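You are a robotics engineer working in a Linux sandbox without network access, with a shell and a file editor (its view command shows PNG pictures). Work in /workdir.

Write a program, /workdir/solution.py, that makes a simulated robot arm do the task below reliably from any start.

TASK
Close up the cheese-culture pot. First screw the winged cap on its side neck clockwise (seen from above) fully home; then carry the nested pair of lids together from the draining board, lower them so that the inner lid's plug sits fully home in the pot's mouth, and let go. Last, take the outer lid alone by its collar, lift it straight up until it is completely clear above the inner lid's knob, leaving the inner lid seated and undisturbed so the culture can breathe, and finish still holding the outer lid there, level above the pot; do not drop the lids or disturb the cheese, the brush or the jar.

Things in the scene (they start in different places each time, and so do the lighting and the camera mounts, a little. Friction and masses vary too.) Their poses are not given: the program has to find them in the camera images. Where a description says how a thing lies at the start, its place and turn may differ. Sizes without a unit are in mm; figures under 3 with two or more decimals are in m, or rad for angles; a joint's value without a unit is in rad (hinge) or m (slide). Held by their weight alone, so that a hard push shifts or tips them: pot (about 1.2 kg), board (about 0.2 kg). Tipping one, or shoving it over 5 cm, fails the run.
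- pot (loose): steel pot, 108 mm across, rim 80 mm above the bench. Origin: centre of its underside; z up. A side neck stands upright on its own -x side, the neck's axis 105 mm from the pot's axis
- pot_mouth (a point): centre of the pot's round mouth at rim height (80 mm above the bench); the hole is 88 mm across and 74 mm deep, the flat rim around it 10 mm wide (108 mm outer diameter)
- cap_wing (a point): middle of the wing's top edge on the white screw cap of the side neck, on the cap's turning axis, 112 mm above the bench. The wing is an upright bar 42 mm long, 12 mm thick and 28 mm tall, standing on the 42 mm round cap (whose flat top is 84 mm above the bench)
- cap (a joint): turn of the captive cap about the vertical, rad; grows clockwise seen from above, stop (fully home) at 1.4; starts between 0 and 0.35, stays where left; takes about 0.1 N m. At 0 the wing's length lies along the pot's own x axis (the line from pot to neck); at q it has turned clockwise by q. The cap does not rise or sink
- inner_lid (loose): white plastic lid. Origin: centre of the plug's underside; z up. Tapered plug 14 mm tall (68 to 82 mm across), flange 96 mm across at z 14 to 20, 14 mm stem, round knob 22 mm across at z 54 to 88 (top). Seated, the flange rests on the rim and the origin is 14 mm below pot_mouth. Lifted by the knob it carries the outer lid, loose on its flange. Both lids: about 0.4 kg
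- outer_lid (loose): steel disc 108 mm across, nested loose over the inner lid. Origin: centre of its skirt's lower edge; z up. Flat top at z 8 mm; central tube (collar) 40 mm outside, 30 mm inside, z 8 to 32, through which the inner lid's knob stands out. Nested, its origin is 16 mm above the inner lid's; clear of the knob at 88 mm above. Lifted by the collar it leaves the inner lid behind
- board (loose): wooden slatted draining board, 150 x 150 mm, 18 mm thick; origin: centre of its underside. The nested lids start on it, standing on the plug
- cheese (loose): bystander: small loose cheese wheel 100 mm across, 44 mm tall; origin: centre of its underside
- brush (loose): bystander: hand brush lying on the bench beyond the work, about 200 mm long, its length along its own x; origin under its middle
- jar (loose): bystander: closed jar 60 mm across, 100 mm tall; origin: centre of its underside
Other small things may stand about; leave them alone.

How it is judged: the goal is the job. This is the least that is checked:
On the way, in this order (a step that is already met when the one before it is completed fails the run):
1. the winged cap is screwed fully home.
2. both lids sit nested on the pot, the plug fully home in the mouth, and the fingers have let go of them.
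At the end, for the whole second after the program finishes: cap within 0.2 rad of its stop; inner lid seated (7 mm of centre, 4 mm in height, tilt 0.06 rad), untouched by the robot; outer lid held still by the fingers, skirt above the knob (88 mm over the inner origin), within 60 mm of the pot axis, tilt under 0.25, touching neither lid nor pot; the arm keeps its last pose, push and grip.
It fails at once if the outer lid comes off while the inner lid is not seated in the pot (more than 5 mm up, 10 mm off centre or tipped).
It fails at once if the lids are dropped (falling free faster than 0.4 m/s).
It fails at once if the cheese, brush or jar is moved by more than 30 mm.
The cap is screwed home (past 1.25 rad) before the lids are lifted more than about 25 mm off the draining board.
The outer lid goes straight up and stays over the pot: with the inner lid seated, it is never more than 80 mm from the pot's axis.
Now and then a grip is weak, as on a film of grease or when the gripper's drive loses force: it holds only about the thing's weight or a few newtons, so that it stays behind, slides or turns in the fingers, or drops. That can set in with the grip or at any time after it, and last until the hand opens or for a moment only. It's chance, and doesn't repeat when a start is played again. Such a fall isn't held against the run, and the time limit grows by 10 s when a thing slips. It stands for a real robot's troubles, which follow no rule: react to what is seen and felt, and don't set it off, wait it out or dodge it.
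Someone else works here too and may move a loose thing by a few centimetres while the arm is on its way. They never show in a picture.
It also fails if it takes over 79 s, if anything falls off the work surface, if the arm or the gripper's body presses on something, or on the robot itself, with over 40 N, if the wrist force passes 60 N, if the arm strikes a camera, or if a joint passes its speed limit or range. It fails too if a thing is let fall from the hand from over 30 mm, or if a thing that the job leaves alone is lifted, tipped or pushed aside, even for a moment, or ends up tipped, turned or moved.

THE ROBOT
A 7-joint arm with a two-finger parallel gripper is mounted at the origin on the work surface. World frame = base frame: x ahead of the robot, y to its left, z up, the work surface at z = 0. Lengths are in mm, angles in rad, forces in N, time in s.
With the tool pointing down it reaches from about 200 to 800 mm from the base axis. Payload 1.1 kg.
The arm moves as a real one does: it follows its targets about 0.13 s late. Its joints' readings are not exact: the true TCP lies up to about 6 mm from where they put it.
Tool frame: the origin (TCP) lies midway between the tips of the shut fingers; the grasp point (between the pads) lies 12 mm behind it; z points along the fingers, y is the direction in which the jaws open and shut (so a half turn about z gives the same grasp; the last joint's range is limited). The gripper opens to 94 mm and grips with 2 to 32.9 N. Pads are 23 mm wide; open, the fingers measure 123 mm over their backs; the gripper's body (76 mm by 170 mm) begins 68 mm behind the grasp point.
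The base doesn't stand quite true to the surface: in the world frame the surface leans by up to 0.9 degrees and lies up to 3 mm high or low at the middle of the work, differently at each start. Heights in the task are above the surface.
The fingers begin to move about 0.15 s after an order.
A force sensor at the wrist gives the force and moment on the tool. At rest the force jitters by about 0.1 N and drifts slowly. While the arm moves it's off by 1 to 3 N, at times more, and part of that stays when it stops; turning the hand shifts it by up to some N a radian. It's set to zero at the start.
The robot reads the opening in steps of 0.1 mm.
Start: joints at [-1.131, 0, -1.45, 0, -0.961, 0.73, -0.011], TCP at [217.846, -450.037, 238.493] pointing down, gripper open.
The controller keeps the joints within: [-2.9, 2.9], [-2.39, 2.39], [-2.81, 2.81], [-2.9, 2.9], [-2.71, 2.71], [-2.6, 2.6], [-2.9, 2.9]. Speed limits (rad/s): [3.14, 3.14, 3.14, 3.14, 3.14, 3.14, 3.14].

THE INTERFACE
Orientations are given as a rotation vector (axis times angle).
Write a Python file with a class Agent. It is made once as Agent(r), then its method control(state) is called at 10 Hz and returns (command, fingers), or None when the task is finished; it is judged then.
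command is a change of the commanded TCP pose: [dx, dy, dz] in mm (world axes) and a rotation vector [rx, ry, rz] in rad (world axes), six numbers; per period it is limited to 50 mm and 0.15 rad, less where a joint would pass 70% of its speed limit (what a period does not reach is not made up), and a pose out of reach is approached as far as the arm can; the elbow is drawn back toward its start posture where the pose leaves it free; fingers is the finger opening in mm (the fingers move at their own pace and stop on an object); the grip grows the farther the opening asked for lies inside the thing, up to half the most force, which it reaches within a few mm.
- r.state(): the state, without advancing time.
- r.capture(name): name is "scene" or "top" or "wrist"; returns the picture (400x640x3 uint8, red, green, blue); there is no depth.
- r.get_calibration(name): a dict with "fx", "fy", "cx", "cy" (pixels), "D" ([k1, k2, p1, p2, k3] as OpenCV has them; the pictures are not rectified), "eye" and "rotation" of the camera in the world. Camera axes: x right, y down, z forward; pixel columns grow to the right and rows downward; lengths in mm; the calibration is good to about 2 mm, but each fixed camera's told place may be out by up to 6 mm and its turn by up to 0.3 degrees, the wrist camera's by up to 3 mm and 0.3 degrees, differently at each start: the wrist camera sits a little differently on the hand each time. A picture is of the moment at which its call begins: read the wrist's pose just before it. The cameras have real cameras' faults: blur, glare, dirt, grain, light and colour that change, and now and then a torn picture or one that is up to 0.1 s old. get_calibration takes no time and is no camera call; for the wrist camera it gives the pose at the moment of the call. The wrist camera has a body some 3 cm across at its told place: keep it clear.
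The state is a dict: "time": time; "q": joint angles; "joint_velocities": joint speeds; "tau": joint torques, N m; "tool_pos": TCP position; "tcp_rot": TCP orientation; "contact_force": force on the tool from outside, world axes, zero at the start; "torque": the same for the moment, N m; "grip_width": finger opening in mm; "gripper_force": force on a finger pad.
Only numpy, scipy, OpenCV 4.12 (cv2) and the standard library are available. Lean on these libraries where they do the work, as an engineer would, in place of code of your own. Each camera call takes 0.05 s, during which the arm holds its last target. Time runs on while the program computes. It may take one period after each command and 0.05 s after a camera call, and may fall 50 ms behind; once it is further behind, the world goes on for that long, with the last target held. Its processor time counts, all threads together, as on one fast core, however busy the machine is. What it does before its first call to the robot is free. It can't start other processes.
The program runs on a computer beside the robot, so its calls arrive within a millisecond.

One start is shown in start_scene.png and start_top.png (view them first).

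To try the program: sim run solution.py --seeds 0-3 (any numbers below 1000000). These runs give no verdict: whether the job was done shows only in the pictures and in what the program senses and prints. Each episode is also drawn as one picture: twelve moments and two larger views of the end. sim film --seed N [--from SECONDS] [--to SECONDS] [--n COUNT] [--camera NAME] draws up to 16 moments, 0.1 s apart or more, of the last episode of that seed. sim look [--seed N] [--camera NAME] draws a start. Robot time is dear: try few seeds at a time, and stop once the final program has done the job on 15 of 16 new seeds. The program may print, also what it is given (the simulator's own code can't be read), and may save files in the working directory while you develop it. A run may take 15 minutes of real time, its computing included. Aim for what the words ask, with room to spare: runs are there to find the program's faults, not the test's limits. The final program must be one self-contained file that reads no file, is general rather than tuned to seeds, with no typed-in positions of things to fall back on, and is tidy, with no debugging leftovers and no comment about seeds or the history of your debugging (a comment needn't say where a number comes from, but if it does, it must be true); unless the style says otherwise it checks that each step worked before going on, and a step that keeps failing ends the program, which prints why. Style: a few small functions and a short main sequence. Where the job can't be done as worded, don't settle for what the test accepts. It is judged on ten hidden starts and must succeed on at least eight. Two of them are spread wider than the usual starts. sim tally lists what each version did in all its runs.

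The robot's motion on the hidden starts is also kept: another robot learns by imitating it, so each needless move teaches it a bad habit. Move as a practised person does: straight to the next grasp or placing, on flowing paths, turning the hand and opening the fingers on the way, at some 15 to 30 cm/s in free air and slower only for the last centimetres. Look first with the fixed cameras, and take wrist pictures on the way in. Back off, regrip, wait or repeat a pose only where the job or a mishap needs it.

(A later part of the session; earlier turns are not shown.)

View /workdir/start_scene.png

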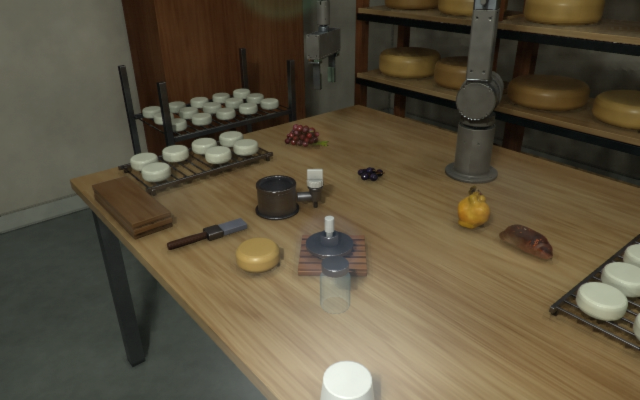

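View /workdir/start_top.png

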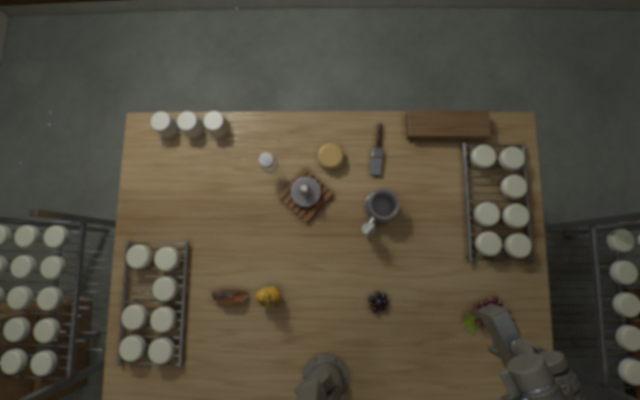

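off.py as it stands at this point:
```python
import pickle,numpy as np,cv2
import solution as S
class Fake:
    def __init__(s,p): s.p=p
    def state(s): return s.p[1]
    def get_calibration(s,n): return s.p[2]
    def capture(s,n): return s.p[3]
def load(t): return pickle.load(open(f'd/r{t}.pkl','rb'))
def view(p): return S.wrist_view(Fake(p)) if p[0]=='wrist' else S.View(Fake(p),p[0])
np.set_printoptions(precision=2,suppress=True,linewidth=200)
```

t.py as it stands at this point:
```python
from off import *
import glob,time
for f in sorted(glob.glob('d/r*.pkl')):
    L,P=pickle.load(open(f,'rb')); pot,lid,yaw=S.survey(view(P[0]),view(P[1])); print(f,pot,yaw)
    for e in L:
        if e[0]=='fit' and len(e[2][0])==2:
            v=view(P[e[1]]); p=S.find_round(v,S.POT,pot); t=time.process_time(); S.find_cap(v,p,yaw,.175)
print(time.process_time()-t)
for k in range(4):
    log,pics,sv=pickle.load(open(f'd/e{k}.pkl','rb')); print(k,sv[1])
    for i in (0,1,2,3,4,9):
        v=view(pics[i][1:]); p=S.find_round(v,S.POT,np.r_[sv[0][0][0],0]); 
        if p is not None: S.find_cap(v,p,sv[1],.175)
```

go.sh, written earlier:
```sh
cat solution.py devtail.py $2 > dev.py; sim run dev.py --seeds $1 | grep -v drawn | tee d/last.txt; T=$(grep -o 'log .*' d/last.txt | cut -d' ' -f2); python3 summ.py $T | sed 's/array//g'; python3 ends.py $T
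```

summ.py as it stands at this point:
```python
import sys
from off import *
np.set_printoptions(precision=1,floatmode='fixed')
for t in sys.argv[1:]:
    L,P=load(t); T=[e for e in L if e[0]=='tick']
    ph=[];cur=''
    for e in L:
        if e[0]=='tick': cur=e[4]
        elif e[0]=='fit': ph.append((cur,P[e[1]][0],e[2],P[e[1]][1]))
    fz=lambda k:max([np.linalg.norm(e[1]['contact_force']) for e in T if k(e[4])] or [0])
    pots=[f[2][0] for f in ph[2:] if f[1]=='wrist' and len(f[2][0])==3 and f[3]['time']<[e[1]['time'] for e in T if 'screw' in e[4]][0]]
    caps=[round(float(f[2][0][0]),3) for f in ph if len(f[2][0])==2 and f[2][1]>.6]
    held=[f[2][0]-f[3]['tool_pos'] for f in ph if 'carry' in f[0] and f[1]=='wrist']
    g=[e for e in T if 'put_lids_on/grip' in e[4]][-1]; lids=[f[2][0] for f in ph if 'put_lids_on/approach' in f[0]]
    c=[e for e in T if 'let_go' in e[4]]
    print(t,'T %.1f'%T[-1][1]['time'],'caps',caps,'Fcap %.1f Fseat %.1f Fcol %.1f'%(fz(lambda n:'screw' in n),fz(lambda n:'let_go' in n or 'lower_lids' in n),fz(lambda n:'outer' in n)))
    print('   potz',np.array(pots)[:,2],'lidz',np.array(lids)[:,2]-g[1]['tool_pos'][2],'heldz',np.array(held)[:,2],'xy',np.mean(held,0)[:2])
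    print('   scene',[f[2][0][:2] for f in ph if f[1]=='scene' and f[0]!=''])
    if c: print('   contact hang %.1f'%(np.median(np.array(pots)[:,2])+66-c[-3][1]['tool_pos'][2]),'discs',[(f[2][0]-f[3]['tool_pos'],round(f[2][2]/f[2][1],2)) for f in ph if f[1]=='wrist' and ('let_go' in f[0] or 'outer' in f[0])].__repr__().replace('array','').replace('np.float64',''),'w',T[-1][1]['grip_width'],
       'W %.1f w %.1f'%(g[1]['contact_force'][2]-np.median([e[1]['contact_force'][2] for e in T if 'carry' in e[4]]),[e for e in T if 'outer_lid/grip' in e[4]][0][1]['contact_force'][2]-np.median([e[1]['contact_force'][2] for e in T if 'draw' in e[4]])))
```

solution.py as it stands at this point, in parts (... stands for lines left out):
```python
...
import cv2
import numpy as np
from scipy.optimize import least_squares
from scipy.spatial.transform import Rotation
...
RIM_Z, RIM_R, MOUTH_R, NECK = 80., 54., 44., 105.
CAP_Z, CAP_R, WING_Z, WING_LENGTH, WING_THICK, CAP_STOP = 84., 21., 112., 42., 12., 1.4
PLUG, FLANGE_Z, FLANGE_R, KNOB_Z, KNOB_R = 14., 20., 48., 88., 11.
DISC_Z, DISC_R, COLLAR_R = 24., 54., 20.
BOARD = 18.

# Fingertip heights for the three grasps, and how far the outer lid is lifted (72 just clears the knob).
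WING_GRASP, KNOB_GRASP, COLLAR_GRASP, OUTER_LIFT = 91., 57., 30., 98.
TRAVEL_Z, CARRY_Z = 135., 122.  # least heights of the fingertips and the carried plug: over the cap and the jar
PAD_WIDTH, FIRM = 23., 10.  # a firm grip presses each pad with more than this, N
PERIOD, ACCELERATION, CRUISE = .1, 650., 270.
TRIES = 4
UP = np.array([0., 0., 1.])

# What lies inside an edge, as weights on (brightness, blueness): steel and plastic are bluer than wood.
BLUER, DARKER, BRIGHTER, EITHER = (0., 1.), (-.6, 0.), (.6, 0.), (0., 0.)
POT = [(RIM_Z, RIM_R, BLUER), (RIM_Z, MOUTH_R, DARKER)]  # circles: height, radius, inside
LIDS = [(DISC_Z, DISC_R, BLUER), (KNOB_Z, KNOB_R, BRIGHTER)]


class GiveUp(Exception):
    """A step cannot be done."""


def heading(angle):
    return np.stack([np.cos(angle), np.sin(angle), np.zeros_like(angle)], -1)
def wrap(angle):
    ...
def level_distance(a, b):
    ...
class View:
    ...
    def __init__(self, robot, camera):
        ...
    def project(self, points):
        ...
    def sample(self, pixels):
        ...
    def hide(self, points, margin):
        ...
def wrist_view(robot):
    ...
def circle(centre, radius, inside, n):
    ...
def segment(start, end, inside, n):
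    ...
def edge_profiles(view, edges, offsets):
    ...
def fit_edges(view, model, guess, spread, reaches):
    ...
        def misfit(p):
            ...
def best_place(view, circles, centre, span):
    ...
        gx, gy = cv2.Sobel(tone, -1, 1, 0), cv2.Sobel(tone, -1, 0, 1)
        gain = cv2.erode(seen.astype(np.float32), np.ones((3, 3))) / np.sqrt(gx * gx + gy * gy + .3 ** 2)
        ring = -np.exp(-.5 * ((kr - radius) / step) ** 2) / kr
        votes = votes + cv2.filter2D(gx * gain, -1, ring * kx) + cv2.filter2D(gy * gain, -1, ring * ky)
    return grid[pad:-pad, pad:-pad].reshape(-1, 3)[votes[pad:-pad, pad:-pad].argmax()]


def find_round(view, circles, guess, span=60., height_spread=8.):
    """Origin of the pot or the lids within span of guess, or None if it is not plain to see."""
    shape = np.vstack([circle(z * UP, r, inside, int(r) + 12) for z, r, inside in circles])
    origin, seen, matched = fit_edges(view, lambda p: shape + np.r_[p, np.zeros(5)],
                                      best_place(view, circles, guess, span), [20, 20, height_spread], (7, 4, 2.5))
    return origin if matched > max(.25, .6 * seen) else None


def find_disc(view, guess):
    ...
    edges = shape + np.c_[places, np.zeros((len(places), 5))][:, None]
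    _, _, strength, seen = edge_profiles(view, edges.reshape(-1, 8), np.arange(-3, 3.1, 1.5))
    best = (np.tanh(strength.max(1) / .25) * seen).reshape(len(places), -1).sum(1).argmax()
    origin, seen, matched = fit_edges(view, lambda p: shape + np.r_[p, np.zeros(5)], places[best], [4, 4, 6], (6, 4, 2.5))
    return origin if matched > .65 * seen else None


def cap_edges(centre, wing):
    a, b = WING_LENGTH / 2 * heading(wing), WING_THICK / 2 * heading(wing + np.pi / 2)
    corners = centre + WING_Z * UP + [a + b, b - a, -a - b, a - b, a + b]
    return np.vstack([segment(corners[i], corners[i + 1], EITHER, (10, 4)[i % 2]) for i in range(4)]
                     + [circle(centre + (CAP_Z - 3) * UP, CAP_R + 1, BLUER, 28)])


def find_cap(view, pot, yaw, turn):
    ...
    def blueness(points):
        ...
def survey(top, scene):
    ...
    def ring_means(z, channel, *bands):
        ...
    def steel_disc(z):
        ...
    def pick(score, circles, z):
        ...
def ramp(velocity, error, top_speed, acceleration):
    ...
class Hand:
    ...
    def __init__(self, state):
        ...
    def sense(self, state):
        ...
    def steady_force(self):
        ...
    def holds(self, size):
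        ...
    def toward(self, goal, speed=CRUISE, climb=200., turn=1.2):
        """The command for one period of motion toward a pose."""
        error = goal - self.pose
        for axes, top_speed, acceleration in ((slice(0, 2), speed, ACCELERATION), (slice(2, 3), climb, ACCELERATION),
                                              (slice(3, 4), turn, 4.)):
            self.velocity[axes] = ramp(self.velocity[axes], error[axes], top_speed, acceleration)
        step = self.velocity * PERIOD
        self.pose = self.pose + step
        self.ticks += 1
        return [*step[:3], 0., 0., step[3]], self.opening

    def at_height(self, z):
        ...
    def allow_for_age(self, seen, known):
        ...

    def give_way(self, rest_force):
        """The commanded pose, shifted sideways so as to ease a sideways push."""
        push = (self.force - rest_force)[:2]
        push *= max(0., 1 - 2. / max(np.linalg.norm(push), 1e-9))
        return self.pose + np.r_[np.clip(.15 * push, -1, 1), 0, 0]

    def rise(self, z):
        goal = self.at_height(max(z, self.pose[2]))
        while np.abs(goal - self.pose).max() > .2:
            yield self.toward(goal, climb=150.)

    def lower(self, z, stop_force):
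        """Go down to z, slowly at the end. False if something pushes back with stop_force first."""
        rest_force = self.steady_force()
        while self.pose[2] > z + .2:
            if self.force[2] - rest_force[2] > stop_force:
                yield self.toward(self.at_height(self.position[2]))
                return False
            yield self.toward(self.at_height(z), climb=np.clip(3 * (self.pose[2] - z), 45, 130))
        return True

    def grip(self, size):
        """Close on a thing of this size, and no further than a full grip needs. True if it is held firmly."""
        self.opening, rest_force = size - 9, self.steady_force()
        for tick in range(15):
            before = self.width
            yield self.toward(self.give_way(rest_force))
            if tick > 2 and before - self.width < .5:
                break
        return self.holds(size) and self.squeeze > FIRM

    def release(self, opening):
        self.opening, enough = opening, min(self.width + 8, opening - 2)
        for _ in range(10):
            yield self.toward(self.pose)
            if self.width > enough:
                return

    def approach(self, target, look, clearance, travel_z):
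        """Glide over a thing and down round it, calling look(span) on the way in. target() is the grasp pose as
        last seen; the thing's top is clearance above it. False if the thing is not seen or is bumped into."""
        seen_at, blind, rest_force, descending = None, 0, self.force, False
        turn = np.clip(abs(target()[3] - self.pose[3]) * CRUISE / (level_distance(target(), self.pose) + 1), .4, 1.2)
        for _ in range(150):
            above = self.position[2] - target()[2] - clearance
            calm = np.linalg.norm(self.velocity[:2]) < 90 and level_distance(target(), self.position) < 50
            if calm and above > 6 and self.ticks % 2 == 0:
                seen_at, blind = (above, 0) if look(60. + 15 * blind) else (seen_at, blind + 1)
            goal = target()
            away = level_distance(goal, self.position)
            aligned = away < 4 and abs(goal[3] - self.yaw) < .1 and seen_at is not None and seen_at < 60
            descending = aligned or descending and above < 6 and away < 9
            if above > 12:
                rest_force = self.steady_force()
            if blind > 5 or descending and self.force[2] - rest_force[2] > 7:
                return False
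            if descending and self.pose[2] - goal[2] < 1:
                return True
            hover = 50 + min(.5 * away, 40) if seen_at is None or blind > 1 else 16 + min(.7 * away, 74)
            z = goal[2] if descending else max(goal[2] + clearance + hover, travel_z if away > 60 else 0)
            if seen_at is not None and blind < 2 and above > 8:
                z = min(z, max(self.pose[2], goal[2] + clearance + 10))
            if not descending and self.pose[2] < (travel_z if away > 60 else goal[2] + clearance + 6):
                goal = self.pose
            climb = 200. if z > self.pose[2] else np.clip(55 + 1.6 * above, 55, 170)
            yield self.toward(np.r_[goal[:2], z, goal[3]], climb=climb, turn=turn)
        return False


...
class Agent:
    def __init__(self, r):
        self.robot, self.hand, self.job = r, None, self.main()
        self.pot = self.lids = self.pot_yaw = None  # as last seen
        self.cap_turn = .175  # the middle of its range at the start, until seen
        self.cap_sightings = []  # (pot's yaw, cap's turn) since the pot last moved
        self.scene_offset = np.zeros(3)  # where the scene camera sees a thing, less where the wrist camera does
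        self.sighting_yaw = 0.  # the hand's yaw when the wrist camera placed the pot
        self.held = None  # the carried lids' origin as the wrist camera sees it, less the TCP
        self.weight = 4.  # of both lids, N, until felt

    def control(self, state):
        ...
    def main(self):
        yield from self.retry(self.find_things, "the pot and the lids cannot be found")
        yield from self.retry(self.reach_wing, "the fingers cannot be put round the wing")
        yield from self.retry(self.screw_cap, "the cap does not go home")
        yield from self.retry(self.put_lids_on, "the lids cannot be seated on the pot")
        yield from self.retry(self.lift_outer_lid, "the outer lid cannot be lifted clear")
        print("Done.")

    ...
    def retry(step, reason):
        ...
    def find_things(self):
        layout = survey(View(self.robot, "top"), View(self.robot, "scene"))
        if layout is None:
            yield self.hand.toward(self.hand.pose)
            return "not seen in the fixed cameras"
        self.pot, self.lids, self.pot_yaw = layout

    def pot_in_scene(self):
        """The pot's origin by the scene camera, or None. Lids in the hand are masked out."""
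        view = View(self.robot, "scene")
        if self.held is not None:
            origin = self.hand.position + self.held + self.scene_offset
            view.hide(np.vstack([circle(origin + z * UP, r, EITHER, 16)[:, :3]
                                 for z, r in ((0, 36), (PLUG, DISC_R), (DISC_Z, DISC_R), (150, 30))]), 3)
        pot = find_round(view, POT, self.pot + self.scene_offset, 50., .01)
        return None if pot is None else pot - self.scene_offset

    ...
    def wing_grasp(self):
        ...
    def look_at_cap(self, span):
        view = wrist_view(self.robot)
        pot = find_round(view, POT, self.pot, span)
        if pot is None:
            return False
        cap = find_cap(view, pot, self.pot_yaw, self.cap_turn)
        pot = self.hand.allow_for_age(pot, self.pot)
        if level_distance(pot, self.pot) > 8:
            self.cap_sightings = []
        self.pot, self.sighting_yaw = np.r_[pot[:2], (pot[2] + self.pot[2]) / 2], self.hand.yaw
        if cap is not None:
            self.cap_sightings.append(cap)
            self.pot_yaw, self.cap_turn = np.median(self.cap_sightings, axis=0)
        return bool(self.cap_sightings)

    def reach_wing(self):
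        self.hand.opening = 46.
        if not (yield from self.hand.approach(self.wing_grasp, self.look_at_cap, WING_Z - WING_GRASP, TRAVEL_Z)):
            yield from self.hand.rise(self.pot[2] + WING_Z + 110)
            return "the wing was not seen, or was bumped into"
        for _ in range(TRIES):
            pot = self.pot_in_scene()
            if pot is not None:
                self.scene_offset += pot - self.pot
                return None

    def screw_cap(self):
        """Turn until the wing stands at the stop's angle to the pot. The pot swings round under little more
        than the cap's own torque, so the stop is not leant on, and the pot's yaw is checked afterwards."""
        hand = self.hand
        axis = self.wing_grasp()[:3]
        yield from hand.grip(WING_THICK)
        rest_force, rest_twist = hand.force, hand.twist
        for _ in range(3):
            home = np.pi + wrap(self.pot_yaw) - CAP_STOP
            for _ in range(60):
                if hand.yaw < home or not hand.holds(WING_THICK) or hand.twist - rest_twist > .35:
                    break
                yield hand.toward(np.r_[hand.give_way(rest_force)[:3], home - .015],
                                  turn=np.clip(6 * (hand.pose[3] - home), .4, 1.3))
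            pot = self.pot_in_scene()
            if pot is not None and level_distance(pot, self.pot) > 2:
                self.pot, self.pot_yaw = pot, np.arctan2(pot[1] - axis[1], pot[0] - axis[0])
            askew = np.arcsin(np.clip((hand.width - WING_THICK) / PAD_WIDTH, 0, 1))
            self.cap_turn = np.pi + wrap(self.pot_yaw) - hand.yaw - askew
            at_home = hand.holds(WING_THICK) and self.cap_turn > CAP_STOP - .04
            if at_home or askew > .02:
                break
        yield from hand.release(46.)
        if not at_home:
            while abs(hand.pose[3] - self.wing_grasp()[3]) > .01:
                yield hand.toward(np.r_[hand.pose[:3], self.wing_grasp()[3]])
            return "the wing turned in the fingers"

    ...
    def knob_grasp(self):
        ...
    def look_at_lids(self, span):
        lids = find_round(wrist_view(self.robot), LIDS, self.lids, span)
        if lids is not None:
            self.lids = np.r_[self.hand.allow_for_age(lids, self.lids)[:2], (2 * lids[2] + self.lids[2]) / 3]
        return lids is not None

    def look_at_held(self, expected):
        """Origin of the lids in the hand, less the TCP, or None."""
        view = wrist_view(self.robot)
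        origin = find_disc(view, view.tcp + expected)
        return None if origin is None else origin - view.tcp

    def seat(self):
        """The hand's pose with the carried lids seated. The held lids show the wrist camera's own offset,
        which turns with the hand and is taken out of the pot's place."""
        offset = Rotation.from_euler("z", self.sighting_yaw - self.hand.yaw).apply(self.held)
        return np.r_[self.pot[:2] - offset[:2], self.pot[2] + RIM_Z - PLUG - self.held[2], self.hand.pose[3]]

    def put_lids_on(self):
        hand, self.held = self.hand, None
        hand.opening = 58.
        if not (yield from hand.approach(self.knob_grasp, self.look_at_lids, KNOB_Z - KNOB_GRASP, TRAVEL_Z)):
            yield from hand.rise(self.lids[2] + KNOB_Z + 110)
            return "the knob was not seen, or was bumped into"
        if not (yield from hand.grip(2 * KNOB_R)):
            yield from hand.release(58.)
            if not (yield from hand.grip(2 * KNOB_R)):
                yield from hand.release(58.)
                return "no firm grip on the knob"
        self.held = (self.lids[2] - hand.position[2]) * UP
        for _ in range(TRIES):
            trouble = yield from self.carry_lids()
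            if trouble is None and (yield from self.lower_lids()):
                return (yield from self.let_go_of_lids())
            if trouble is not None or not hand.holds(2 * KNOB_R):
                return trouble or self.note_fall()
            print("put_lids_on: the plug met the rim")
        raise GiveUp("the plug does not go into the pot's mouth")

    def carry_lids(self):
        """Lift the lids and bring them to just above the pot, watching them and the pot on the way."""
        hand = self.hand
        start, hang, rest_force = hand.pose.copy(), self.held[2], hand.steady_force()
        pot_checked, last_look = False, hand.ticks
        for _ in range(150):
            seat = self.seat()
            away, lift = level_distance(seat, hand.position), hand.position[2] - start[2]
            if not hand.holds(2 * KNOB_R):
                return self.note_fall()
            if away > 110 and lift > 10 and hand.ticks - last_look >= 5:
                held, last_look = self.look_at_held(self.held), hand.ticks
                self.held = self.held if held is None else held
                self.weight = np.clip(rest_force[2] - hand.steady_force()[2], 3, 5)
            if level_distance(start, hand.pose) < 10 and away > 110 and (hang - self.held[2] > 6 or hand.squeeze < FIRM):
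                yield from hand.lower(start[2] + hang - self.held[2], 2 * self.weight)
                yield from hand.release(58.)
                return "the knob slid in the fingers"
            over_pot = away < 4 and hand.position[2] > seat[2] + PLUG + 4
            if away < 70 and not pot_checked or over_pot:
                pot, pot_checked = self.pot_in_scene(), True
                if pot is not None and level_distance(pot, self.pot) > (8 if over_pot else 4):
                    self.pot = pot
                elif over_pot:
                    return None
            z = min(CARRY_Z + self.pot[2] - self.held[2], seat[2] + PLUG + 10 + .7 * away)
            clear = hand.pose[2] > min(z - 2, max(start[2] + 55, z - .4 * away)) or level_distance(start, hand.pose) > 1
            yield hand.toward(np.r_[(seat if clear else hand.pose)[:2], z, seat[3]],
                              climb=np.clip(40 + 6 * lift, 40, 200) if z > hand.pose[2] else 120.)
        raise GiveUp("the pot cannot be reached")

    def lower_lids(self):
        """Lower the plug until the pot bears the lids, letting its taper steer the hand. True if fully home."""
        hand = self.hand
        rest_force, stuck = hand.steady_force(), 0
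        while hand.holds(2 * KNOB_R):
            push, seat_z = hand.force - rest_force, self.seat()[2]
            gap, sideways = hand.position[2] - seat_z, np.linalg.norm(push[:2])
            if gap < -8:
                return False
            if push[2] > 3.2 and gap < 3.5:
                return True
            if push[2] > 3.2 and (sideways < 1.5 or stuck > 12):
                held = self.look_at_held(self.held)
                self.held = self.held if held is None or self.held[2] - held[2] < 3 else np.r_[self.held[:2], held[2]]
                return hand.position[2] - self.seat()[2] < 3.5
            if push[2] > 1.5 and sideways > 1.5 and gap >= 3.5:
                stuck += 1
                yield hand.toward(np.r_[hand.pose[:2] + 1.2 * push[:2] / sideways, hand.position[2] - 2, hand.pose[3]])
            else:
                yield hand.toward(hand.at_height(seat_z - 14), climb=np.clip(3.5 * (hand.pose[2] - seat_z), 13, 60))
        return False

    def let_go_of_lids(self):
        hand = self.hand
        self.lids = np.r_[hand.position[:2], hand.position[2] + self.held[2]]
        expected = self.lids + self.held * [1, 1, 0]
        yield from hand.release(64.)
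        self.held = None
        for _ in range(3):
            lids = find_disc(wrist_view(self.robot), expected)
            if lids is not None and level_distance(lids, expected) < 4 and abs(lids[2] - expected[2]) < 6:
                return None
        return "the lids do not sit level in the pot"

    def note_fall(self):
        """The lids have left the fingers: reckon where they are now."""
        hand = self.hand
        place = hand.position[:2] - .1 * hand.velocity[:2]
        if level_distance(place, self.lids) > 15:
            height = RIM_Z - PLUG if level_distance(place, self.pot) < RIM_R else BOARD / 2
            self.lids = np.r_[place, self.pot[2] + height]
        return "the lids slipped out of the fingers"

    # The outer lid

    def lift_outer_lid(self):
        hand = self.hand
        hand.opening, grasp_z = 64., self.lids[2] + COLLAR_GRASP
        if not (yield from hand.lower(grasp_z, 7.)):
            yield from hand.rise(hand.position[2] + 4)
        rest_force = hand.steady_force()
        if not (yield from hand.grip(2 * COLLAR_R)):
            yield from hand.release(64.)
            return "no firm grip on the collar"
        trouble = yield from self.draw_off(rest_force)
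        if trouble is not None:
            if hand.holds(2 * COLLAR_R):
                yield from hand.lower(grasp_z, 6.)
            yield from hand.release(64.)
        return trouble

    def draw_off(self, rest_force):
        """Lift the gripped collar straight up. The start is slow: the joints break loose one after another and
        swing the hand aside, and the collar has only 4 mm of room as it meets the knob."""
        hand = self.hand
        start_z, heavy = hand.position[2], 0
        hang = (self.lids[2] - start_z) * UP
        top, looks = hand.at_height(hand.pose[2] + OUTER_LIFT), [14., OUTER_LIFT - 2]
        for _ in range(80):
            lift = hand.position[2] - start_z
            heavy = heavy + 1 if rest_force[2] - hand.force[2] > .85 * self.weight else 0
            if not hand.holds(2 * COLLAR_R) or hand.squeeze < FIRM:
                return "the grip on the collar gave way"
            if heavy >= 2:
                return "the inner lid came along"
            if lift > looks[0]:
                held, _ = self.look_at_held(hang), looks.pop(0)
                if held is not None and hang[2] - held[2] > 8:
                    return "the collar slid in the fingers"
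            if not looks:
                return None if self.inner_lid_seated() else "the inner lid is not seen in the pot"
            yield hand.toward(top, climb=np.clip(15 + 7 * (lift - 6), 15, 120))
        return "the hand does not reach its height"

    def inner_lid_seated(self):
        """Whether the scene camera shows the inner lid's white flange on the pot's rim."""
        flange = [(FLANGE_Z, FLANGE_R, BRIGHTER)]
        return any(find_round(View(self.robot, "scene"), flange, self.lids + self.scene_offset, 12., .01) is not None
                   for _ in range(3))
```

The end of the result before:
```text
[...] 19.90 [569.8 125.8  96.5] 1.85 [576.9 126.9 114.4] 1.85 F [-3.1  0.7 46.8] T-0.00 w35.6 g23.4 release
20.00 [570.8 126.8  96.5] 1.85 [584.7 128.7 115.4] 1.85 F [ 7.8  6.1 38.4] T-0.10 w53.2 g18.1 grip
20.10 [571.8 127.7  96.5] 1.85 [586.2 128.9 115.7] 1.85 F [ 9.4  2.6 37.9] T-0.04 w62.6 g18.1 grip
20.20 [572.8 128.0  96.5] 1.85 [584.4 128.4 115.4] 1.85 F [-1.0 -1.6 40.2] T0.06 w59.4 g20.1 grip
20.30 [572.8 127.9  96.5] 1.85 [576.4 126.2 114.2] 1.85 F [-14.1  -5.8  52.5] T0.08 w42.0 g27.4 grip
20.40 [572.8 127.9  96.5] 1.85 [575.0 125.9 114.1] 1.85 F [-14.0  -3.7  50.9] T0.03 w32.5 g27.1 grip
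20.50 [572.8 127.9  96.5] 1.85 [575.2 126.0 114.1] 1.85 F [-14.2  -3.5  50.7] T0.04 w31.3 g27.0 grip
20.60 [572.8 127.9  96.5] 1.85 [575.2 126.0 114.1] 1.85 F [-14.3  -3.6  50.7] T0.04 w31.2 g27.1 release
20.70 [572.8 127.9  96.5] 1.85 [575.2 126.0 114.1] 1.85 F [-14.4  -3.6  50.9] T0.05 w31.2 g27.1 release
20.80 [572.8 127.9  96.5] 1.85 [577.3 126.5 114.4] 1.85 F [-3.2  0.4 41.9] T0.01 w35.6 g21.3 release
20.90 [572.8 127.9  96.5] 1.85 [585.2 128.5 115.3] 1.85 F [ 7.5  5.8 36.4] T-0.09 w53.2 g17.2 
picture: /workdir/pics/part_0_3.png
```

```bash
cd /workdir; python3 - <<'E'
s=open('solution.py').read()
def rep(a,b):
    global s
    assert s.count(a)==1,(s.count(a),a); s=s.replace(a,b)
def between(a,b,new):
    global s
    i=s.index(a); j=s.index(b,i) if b else len(s); s=s[:i]+new+s[j:]
rep("PAD_WIDTH, FIRM = 23., 10.  # a firm grip presses each pad with more than this, N\n",
"""PAD_WIDTH = 23.
FIRM = 14.  # a sound grip presses each pad with about 16 N
SEAT_BIAS = 1.7  # the lids are felt to land about this much higher than the pictures say
""")
between("def find_round(","def cap_edges(",'''def outline(circles):
    return np.vstack([circle(z * UP, r, inside, int(r) + 12) for z, r, inside in circles])


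def find_round(view, circles, guess, span, height_spread=8.):
    """Origin of the pot or the lids within span of guess, or None if it is not plain to see."""
    shape = outline(circles)
    origin, seen, matched = fit_edges(view, lambda p: shape + np.r_[p, np.zeros(5)],
                                      best_place(view, circles, guess, span), [20, 20, height_spread], (7, 4, 2.5))
    return origin if matched > max(.25, .6 * seen) else None


def find_fallen_lids(view, guess, span):
    """As find_round, for lids that may lean: the origin of upright lids with the knob in the same place."""
    shape = outline(LIDS) - np.r_[DISC_Z * UP, np.zeros(5)]

    def lean(p):
        return Rotation.from_rotvec([p[3], p[4], 0])

    def model(p):
        return np.c_[lean(p).apply(shape[:, :3]) + p[:3], lean(p).apply(shape[:, 3:6]), shape[:, 6:]]

    fits = []
    for lift in (-12, 0, 12):
        disc = best_place(view, LIDS[:1], guess + lift * UP, span)
        tilt = np.cross(UP, best_place(view, LIDS[1:], disc, 32.) - disc) / (KNOB_Z - DISC_Z)
        fits.append(fit_edges(view, model, np.r_[disc + DISC_Z * UP, tilt[:2]], [20, 20, 20, .3, .3], (9, 5, 2.5)))
    p, seen, matched = max(fits, key=lambda fit: fit[2])
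    middle = KNOB_Z - 15
    return p[:3] + lean(p).apply((middle - DISC_Z) * UP) - middle * UP if matched > max(.45, .65 * seen) else None


def find_disc(view, guess):
    """Origin of the lids that are under the fingers, at guess or lower down, from the outer lid's edge."""
    shape = circle(DISC_Z * UP, DISC_R, EITHER, 90)
    drops = np.arange(-7, 31, 1.5)
    edges = shape + np.c_[guess - drops[:, None] * UP, np.zeros((len(drops), 5))][:, None]
    _, _, strength, seen = edge_profiles(view, edges.reshape(-1, 8), np.arange(-3, 3.1, 1.5))
    score = (np.tanh(strength.max(1) / .25) * seen).reshape(len(drops), -1).sum(1)
    fits = [fit_edges(view, lambda p: shape + np.r_[p, np.zeros(5)], start, [4, 4, 6], reaches)
            for start, reaches in ((guess, (4, 3, 2.5)), (guess - drops[score.argmax()] * UP, (6, 4, 2.5)))]
    origin, seen, matched = fits[int(fits[1][2] > 1.15 * fits[0][2])]
    return origin if matched > .55 * seen else None


''')
rep('''        error = goal - self.pose
''','''        error = goal - self.pose
        if self.force[2] > 12:
            error[2] = max(error[2], self.position[2] - self.pose[2])
''')
rep('"""The command for one period of motion toward a pose."""','"""The command for one period of motion toward a pose. A hard push from below stops any descent."""')
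between("    def rise(","    def grip(",'''    def rise(self, z):
        goal = self.at_height(max(z, self.pose[2]))
        for _ in range(30):
            if self.position[2] > goal[2] - 6:
                return
            yield self.toward(goal, climb=150.)

    def lower(self, z, stop_force, holding=None):
        """Go down to z, slowly at the end. False if something pushes back with stop_force first,
        or if the thing of size holding leaves the fingers."""
        rest_force = self.steady_force()
        while self.pose[2] > z + .2:
            if self.force[2] > min(rest_force[2] + stop_force, 12) or holding and not self.holds(holding):
                return False
            yield self.toward(self.at_height(z), climb=np.clip(3 * (self.pose[2] - z), 45, 130))
        return True

    def put_back(self, z, size, opening):
        """Set a badly held thing down, with the fingertips at z, and open the hand."""
        self.velocity[:] = 0
        if self.holds(size) and (yield from self.lower(z, 6., size)):
            for _ in range(2):
                yield self.toward(self.pose)
        yield from self.release(opening, self.position[2] if self.position[2] > self.pose[2] + 3 else None)

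''')
between("    def release(","    def approach(",'''    def release(self, opening, z=None):
        """Open the fingers until they are clear of the thing, the hand standing still (at height z, if given)."""
        self.opening, enough = opening, min(max(self.width + 4, opening - 30), opening - 2)
        goal = self.pose if z is None else self.at_height(z)
        for _ in range(10):
            yield self.toward(goal)
            if self.width > enough:
                return

''')
rep("        self.weight = 4.  # of both lids, N, until felt\n","        self.fallen = False  # whether the lids may no longer stand upright\n        self.laden_force = 0.  # upward force on the wrist with both lids hanging from it\n")
rep('''        lids = find_round(wrist_view(self.robot), LIDS, self.lids, span)
''','''        view = wrist_view(self.robot)
        lids = find_fallen_lids(view, self.lids, span) if self.fallen else find_round(view, LIDS, self.lids, span)
''')
rep("self.pot[2] + RIM_Z - PLUG - self.held[2], self.hand.pose[3]]","self.pot[2] + RIM_Z - PLUG + SEAT_BIAS - self.held[2],\n                     self.hand.pose[3]]")
between("    def put_lids_on(","    def lower_lids(",'''    def put_lids_on(self):
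        hand, self.held = self.hand, None
        hand.opening = KNOB_OPENING
        if not (yield from hand.approach(self.knob_grasp, self.look_at_lids, KNOB_Z - KNOB_GRASP, TRAVEL_Z)):
            yield from hand.rise(self.lids[2] + KNOB_Z + 110)
            self.fallen = True
            return "the knob was not seen, or was bumped into"
        grasp_z = hand.pose[2]
        for _ in range(TRIES):
            if (yield from hand.grip(2 * KNOB_R)):
                self.held = (self.lids[2] - hand.position[2] - 2) * UP
                self.watch_held()
                if (yield from self.lift_lids(grasp_z)):
                    return (yield from self.place_lids())
            print("put_lids_on: the grip on the knob is weak")
            yield from hand.put_back(grasp_z, 2 * KNOB_R, KNOB_OPENING)
            if hand.position[2] > grasp_z + 20 or not (yield from hand.lower(grasp_z, 7.)):
                break
        return "the lids stayed behind"

    def watch_held(self):
        """Update where the lids hang; returns how far they have slid down since the last look."""
        held, before = self.look_at_held(self.held), self.held[2]
        self.held = self.held if held is None else held
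        return before - self.held[2]

    def lift_lids(self, grasp_z):
        """Lift the lids straight up until they can be carried off. False if the grip does not bear them."""
        hand, looked = self.hand, False
        top = min(CARRY_Z + self.pot[2] - self.held[2], self.hover_z())
        while hand.pose[2] < min(top - 2, max(grasp_z + 55, top - .4 * level_distance(self.seat(), hand.pose))):
            lift = hand.position[2] - grasp_z
            if not hand.holds(2 * KNOB_R) or hand.squeeze < FIRM:
                return False
            if lift > 9 and not looked:
                looked = True
                if self.watch_held() > 6:
                    return False
            yield hand.toward(hand.at_height(top), climb=np.clip(45 + 6 * lift, 45, 200))
        return True

    def hover_z(self):
        """Fingertip height for carrying, which falls to just above the rim as the pot comes near."""
        seat = self.seat()
        glide = seat[2] + PLUG + 10 + .7 * level_distance(seat, self.hand.position)
        return min(glide, CARRY_Z + self.pot[2] - self.held[2])

    def place_lids(self):
        hand = self.hand
        for _ in range(TRIES):
            if (yield from self.carry_lids()) and (yield from self.lower_lids()):
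                return (yield from self.let_go_of_lids())
            if not hand.holds(2 * KNOB_R):
                return (yield from self.find_dropped_lids())
            print("put_lids_on: the plug did not go home")
            yield from hand.rise(self.seat()[2] + PLUG + 36)
            self.pot = self.pot_in_scene(self.pot)
        raise GiveUp("the plug does not go into the pot's mouth")

    def carry_lids(self):
        """Bring the lids to just above the pot, watching them and the pot on the way. False if they drop."""
        hand, pot_checked = self.hand, False
        for tick in range(150):
            away = level_distance(self.seat(), hand.position)
            if not hand.holds(2 * KNOB_R):
                return False
            if away > 110 and tick % 6 == 3:
                self.watch_held()
            if away < 70 and not pot_checked or away < 4:
                pot, pot_checked = self.pot_in_scene(self.pot), True
                if level_distance(pot, self.pot) > (8 if away < 20 else 4):
                    self.pot = pot
                elif away < 4:
                    return True
            seat, z = self.seat(), self.hover_z()
            yield hand.toward(np.r_[seat[:2], z, seat[3]], climb=200. if z > hand.pose[2] else 120.)
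        raise GiveUp("the pot cannot be reached")

''')
rep("top = min(CARRY_Z + self.pot[2] - self.held[2], self.hover_z())","top = self.hover_z()")
between("    def pot_in_scene(","    # The cap",'''    def pot_in_scene(self, default=None):
        """The pot's origin by the scene camera, or default if it is not seen. Lids in the hand are masked out."""
        view = View(self.robot, "scene")
        if self.held is not None:
            origin = self.hand.position + self.held + self.scene_offset
            view.hide(np.vstack([circle(origin + z * UP, r, EITHER, 16)[:, :3]
                                 for z, r in ((0, 36), (PLUG, DISC_R), (DISC_Z, DISC_R), (150, 30))]), 3)
        pot = find_round(view, POT, self.pot + self.scene_offset, 50., .01)
        return default if pot is None else pot - self.scene_offset

''')
rep('''            pot = self.pot_in_scene()
            if pot is not None and level_distance(pot, self.pot) > 2:''','''            pot = self.pot_in_scene(self.pot)
            if level_distance(pot, self.pot) > 2:''')
between("    def lower_lids(",None,'''    def lower_lids(self):
        """Lower the plug until the pot bears the lids, letting its taper steer the hand. True if fully home."""
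        hand = self.hand
        rest_force, steered = hand.steady_force(), 0
        for _ in range(80):
            push, seat_z = hand.force - rest_force, self.seat()[2]
            gap, sideways = hand.position[2] - seat_z, np.linalg.norm(push[:2])
            if gap < -8 or not hand.holds(2 * KNOB_R):
                return False
            if gap > PLUG:
                rest_force = hand.steady_force()
                self.laden_force = rest_force[2]
            if push[2] > 3. and gap < 3.5:
                return True
            if push[2] > 3. and (sideways < 1.5 or steered > 8):
                if self.watch_held() > 4 and hand.position[2] - self.seat()[2] < 5:
                    return True
                return False
            if push[2] > 1.5 and sideways > 1.5 and gap >= 3.5:
                steered += 1
                yield hand.toward(np.r_[hand.pose[:2] + 1.2 * push[:2] / sideways, hand.position[2] - 2, hand.pose[3]])
            else:
                yield hand.toward(hand.at_height(seat_z - 14), climb=np.clip(4 * (hand.pose[2] - seat_z), 13, 60))
        return False

    def let_go_of_lids(self):
        hand = self.hand
        self.lids, expected = hand.position + self.held[2] * UP, hand.position + self.held
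        yield from hand.release(COLLAR_OPENING)
        self.held = None
        for _ in range(3):
            lids = find_disc(wrist_view(self.robot), expected)
            if lids is not None and level_distance(lids, expected) < 4.5 and abs(lids[2] - expected[2]) < 7:
                return None
        self.fallen = True
        return "the lids do not sit level in the pot"

    def find_dropped_lids(self):
        """The lids have left the fingers: stop, and find them near the place where they fell."""
        hand, self.held, self.fallen = self.hand, None, True
        place, hand.opening = hand.position.copy(), KNOB_OPENING
        on_pot = level_distance(place, self.pot) < RIM_R
        self.lids = np.r_[place[:2], self.pot[2] + (RIM_Z - PLUG if on_pot else BOARD / 2)]
        above = np.r_[place[:2], self.lids[2] + KNOB_Z + 100, hand.pose[3]]
        for _ in range(30):
            yield hand.toward(above)
            if np.linalg.norm(hand.position - above[:3]) < 12:
                break
        if not self.look_at_lids(100.):
            lids = find_round(View(self.robot, "scene"), LIDS, self.lids * [1, 1, 0] + self.scene_offset, 160., 5.)
            self.lids = self.lids if lids is None else lids - self.scene_offset
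        return "the lids slipped out of the fingers"

    # The outer lid

    def lift_outer_lid(self):
        hand = self.hand
        hand.opening, grasp_z = COLLAR_OPENING, self.lids[2] + COLLAR_GRASP
        if not (yield from hand.lower(grasp_z, 6.)):
            touched = hand.position[2]
            yield from hand.rise(touched + 9)
            if touched > grasp_z + 12:
                return "the fingers met something above the collar"
        rest_force = hand.steady_force()
        trouble = (yield from self.draw_off(rest_force)) if (yield from hand.grip(2 * COLLAR_R)) else "no firm grip"
        if trouble is not None:
            yield from hand.put_back(grasp_z, 2 * COLLAR_R, COLLAR_OPENING)
        return trouble

    def draw_off(self, rest_force):
        """Lift the gripped collar straight up. The start is slow: the joints break loose one after another and
        swing the hand aside, and the collar has only 4 mm of room as it meets the knob."""
        hand = self.hand
        start_z, both_lids, heavy = hand.position[2], np.clip(rest_force[2] - self.laden_force, 3.4, 5), 0
        hang = (self.lids[2] - start_z) * UP
        top, looks = hand.at_height(hand.pose[2] + OUTER_LIFT), [10., OUTER_LIFT - 2]
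        for _ in range(80):
            lift = hand.position[2] - start_z
            heavy = heavy + 1 if rest_force[2] - hand.force[2] > .85 * both_lids else 0
            if not hand.holds(2 * COLLAR_R) or hand.squeeze < FIRM:
                return "the grip on the collar gave way"
            if heavy >= 2:
                return "the inner lid came along"
            if not looks:
                return None
            if lift > looks[0]:
                held, _ = self.look_at_held(hang), looks.pop(0)
                if held is not None and hang[2] - held[2] > 8:
                    return "the collar slid in the fingers"
            yield hand.toward(top, climb=np.clip(15 + 7 * (lift - 6), 15, 120))
        return "the hand does not reach its height"

    def check_inner_lid(self):
        """The scene camera must show the inner lid's white flange on the pot's rim."""
        for _ in range(TRIES):
            view = View(self.robot, "scene")
            if find_round(view, FLANGE, self.lids + self.scene_offset, 12., .01) is not None:
                return
        raise GiveUp("the inner lid is not seen in the pot")
''')
rep('''        print("Done.")''','''        self.check_inner_lid()
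        print("Done.")''')
rep("LIDS = [(DISC_Z, DISC_R, BLUER), (KNOB_Z, KNOB_R, BRIGHTER)]\n","LIDS = [(DISC_Z, DISC_R, BLUER), (KNOB_Z, KNOB_R, BRIGHTER)]\nFLANGE = [(FLANGE_Z, FLANGE_R, BRIGHTER)]\n")
rep("TRAVEL_Z, CARRY_Z =","WING_OPENING, KNOB_OPENING, COLLAR_OPENING = 46., 58., 66.\nTRAVEL_Z, CARRY_Z =")
s=s.replace("hand.opening = 46.","hand.opening = WING_OPENING").replace("release(46.)","release(WING_OPENING)")
rep("        self.opening, enough = opening, min(max(self.width + 4, opening - 30), opening - 2)\n","        self.opening, enough = opening, min(self.width + (4 if z is None else 20), opening - 2)\n")
open('solution.py','w').write(s)
E
cat > t.py <<'E'
from off import *
import glob,time
np.set_printoptions(precision=1,floatmode='fixed')
for f in sorted(glob.glob('d/r*.pkl')):
    L,P=pickle.load(open(f,'rb')); cur='';out=[];done=set()
    for e in L:
        if e[0]=='tick': cur=e[4]
        if e[0]=='pic' and e[2]=='wrist':
            v=view(P[e[1]])
            if 'draw' in cur or 'let_go' in cur:
                o=S.find_disc(v,v.tcp+[0,0,-31 if 'draw' in cur else -60]); out.append(None if o is None else o-v.tcp)
            if 'put_lids_on/approach' in cur:
                t=time.process_time();o=S.find_fallen_lids(v,np.r_[v.tcp[:2],10],60); dt=time.process_time()-t
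                u=S.find_round(v,S.LIDS,np.r_[v.tcp[:2],20],60); out.append('f'+str(None if o is None or u is None else o-u))
    print(f,*out,round(dt,3))
E
python3 t.py
```

```text
d/r4006_243.pkl f[ 0.0 -0.3 -0.0] f[ 0.4 -0.4 -0.1] fNone [ -0.5   1.9 -60.8] [  1.5   2.5 -31.5] [  1.1   1.8 -32.9] 0.036
d/r4183_52.pkl f[-0.6 -0.7 -0.0] f[0.0 0.0 0.0] f[  4.7 -32.3 -11.2] fNone [ -0.2   2.0 -57.7] [  0.4   1.3 -40.4] 0.038
d/r4205_39.pkl f[ 0.3 -0.5 -0.3] f[ 0.4 -0.6 -0.1] fNone [ -0.2   2.0 -58.7] [  0.2   1.9 -32.2] [  0.4   1.8 -31.6] 0.036
d/r4227_40.pkl f[-0.1 -0.8  0.8] f[-2.6 -5.4 -3.1] f[-17.7 -30.1 -11.8] [ -1.8   1.7 -60.5] [ -0.1   2.3 -30.3] [  0.1   2.2 -30.7] 0.038
d/r4244_98.pkl f[ 0.8  0.3 -0.8] f[ 0.7  0.2 -1.1] fNone fNone [ -1.5   0.9 -58.4] [ -0.3   0.4 -31.9] [  0.9   1.8 -31.1] 0.039
d/r4278_9.pkl f[ 0.3 -0.0  0.1] f[ 3.4 -4.9 -2.5] f[ 4.3 -5.7 -6.1] f[ 3.9 -5.8 -4.4] f[ 4.5 -5.9 -5.6] [ -0.8   1.9 -59.4] [ -0.1   2.2 -29.5] [ -0.0   2.4 -30.3] 0.037
d/r4302_208.pkl fNone fNone fNone [  0.1   1.2 -63.8] [  0.1   1.5 -35.1] [  0.4   1.6 -35.7] 0.036
d/r4353_59.pkl f[0.7 0.4 0.1] f[1.0 0.3 0.3] f[-10.4 -32.5 -11.0] [ -1.8   1.4 -57.8] [ -1.2   2.0 -29.9] [ -1.1   2.0 -30.1] 0.038
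d/r4508_99.pkl f[ 1.2 -6.3 -3.2] f[ 1.3 -6.7 -2.2] f[ 2.4 -8.6  3.1] [ -0.2   1.2 -60.5] [  0.2   1.6 -30.0] [  0.3   1.6 -30.3] 0.035
d/r4620_168.pkl f[0.9 0.1 0.2] f[ 0.9 -0.0  0.2] fNone [  0.6   1.2 -58.8] [  1.3   0.5 -34.4] [  2.5   1.6 -32.2] 0.035
d/r4627_174.pkl f[ 1.2 -0.4  0.1] f[ 1.4 -0.7 -0.2] fNone [ -1.8   1.1 -60.7] [ -1.6   0.8 -33.9] [ -1.3   1.1 -33.2] 0.035
```

```bash
cd /workdir; python3 - <<'E'
exec(open('/dev/stdin').read()) if 0 else None
open('ed.py','w').write('''s=open('solution.py').read()
def rep(a,b):
    global s
    assert s.count(a)==1,(s.count(a),a); s=s.replace(a,b)
def between(a,b,new):
    global s
    i=s.index(a); j=s.index(b,i) if b else len(s); s=s[:i]+new+s[j:]
def save(): open('solution.py','w').write(s)
''')
exec(open('ed.py').read())
rep('''"""As find_round, for lids that may lean: the origin of upright lids with the knob in the same place."""''',
'''"""For lids that may lean: the origin of upright lids with the knob in the same place, and whether they lean.
    None if they are not plain to see."""''')
between("    fits = []\n","def find_disc(",'''    upright, leaning = [], []
    for centre in guess + np.outer((-14, 0, 14), UP):
        start = np.r_[best_place(view, LIDS, centre, span) + DISC_Z * UP, 0, 0]
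        upright.append(fit_edges(view, model, start, [20, 20, 20, 1e-3, 1e-3], (9, 5, 2.5)))
        disc = best_place(view, LIDS[:1], centre, span)
        tilt = np.cross(UP, best_place(view, LIDS[1:], disc, 34.) - disc) / (KNOB_Z - DISC_Z)
        leaning.append(fit_edges(view, model, np.r_[disc + DISC_Z * UP, tilt[:2]], [20, 20, 20, .3, .3], (9, 5, 2.5)))
    upright, leaning = [max(fits, key=lambda fit: fit[2]) for fits in (upright, leaning)]
    leans = leaning[2] > 1.12 * upright[2]
    p, seen, matched = leaning if leans else upright
    middle = KNOB_Z - 15
    origin = p[:3] + lean(p).apply((middle - DISC_Z) * UP) - middle * UP
    return (origin, leans) if matched > max(.4, .55 * seen) else None


''')
rep("self.fallen = False  # whether the lids may no longer stand upright","self.leaning = False  # whether the lids were found leaning after a mishap")
rep('''        view = wrist_view(self.robot)
        lids = find_fallen_lids(view, self.lids, span) if self.fallen else find_round(view, LIDS, self.lids, span)
''','''        if self.leaning:
            return True  # the search from above placed the knob; the upright outline would misplace it
        lids = find_round(wrist_view(self.robot), LIDS, self.lids, span)
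''')
rep('''            yield from hand.rise(self.lids[2] + KNOB_Z + 110)
            self.fallen = True
''','''            yield from self.search_for_lids()
''')
rep('''        self.fallen = True
        return "the lids do not sit''','''        yield from self.search_for_lids()
        return "the lids do not sit''')
rep('''                return (yield from self.find_dropped_lids())
''','''                on_pot = level_distance(hand.position, self.pot) < RIM_R
                self.lids = np.r_[hand.position[:2], self.pot[2] + (RIM_Z - PLUG if on_pot else BOARD / 2)]
                yield from self.search_for_lids()
                return "the lids slipped out of the fingers"
''')
between("    def find_dropped_lids(","    # The outer lid",'''    def search_for_lids(self):
        """After a mishap, look down on the lids from above; the scene camera helps if they are not there."""
        hand, self.held = self.hand, None
        hand.opening = KNOB_OPENING
        yield from hand.rise(max(TRAVEL_Z, self.lids[2] + KNOB_Z + 20))
        for _ in range(TRIES):
            above = np.r_[self.lids[:2], self.lids[2] + KNOB_Z + 100, hand.pose[3]]
            for _ in range(40):
                yield hand.toward(above)
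                if np.linalg.norm(hand.position - above[:3]) < 6:
                    break
            found = find_fallen_lids(wrist_view(self.robot), self.lids, 90.)
            if found is not None:
                self.lids, self.leaning = found
                if not self.leaning or level_distance(self.lids, above) < 25:
                    return
            else:
                guess = np.r_[self.lids[:2], self.pot[2] + BOARD / 2] + self.scene_offset
                lids = find_round(View(self.robot, "scene"), LIDS, guess, 180., 5.)
                self.lids = self.lids if lids is None else lids - self.scene_offset
        raise GiveUp("the lids are not to be seen standing anywhere near")

''')
save()
E
cat > drop.py <<'E'

_B=Agent
class Agent(_B):
    """test only: lets go for a moment at a chosen place"""
    def control(s,st):
        o=_B.control(s,st)
        if o is None: return o
        k=int(abs(_PICS[0][2]['eye'][0]*10))
        mode=MODES.get(k); ph=_LOG[-1][4]; h=s.hand; n=getattr(s,'n',None)
        if n is None:
            away=level_distance(h.position,s.pot); out=level_distance(h.position,s.lids)
            if (mode=='edge' and 'carry' in ph and out>15 or mode=='mid' and 'carry' in ph and out>120 or mode=='rim' and 'carry' in ph and away<45
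               or mode=='lift' and 'lift_lids' in ph and h.position[2]>s.lids[2]+62 or mode=='top' and 'draw' in ph and h.position[2]>s.lids[2]+COLLAR_GRASP+70
               or mode=='cap' and 'screw' in ph and h.velocity[3]<-1.1 or mode=='over' and 'carry' in ph and away<15):
                s.n=n=0; s.w=h.width; print('TEST',mode,st['time'])
        if n is not None and n<3:
            s.n+=1; return o[0],s.w+(2 if mode!='cap' else 12)
        return o
E
(cat drop.py; echo "MODES={4244:'edge',4227:'mid',4627:'rim',4006:'top',4508:'cap',4353:'lift'}") > d/m.py; bash go.sh 4-9 d/m.py 2>&1 | grep -v "^   [psc][oc][ten]"
```

```text
seed 4: ran (22.8 s)
  peaks (forces smoothed over 0.04 s; joint_speed as a share of its limit): {'wrist_N': 8.12, 'joint_speed': 0.42}
  printed:
    TEST edge 10.5
    put_lids_on: the lids slipped out of the fingers
    Done.
    log 4244_98
seed 5: ran (30.15 s, 0.05 s of it while the program computed)
  peaks (forces smoothed over 0.04 s; joint_speed as a share of its limit): {'wrist_N': 4.56, 'joint_speed': 0.42}
  printed:
    TEST mid 12.35
    put_lids_on: the lids slipped out of the fingers
    put_lids_on: the grip on the knob is weak
    put_lids_on: the grip on the knob is weak
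    put_lids_on: the grip on the knob is weak
    put_lids_on: the grip on the knob is weak
    put_lids_on: the lids stayed behind
    put_lids_on: the grip on the knob is weak
    put_lids_on: the grip on the knob is weak
    put_lids_on: the grip on the knob is weak
    put_lids_on: the grip on the knob is weak
    put_lids_on: the lids stayed behind
    put_lids_on: the grip on the knob is weak
    put_lids_on: the grip on the knob is weak
    put_lids_on: the grip on the knob is weak
    put_lids_on: the grip on the knob is weak
    put_lids_on: the lids stayed behind
    Giving up: the lids cannot be seated on the pot
    log 4227_40
seed 6: ran (24.0 s)
  peaks (forces smoothed over 0.04 s; joint_speed as a share of its limit): {'wrist_N': 4.69, 'joint_speed': 0.42}
  printed:
    TEST rim 11.25
    put_lids_on: the plug did not go home
    put_lids_on: the lids slipped out of the fingers
    put_lids_on: the grip on the knob is weak
    Done.
    log 4627_174
seed 7: ran (22.65 s)
  peaks (forces smoothed over 0.04 s; joint_speed as a share of its limit): {'wrist_N': 5.73, 'joint_speed': 0.42}
  printed:
    TEST top 16.8
    lift_outer_lid: the grip on the collar gave way
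    Done.
    log 4006_243
seed 8: ran (20.7 s)
  peaks (forces smoothed over 0.04 s; joint_speed as a share of its limit): {'wrist_N': 6.88, 'joint_speed': 0.42}; upsets: ['pot was moved 16 mm at 2.3 s']
  printed:
    TEST cap 4.35
    screw_cap: the wing turned in the fingers
    Done.
    log 4508_99
seed 9: ran (21.85 s)
  peaks (forces smoothed over 0.04 s; joint_speed as a share of its limit): {'wrist_N': 43.8, 'joint_speed': 0.42}; upsets: ['pot was moved 22 mm at 1.8 s']
  printed:
    TEST lift 10.0
    put_lids_on: the grip on the knob is weak
    put_lids_on: the lids stayed behind
    Done.
    log 4353_59
6 run
Traceback (most recent call last):
  File "/workdir/summ.py", line 19, in <module>
    if c: print('   contact hang %.1f'%(np.median(np.array(pots)[:,2])+66-c[-3][1]['tool_pos'][2]),'discs',[(f[2][0]-f[3]['tool_pos'],round(f[2][2]/f[2][1],2)) for f in ph if f[1]=='wrist' and ('let_go' in f[0] or 'outer' in f[0])].__repr__().replace('array','').replace('np.float64',''),'w',T[-1][1]['grip_width'],
                                                                          ~^^^^
IndexError: list index out of range
4244_98 T 21.4 caps [-0.567, -0.568, -0.585] Fcap 8.4 Fseat 4.2 Fcol 2.2
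```

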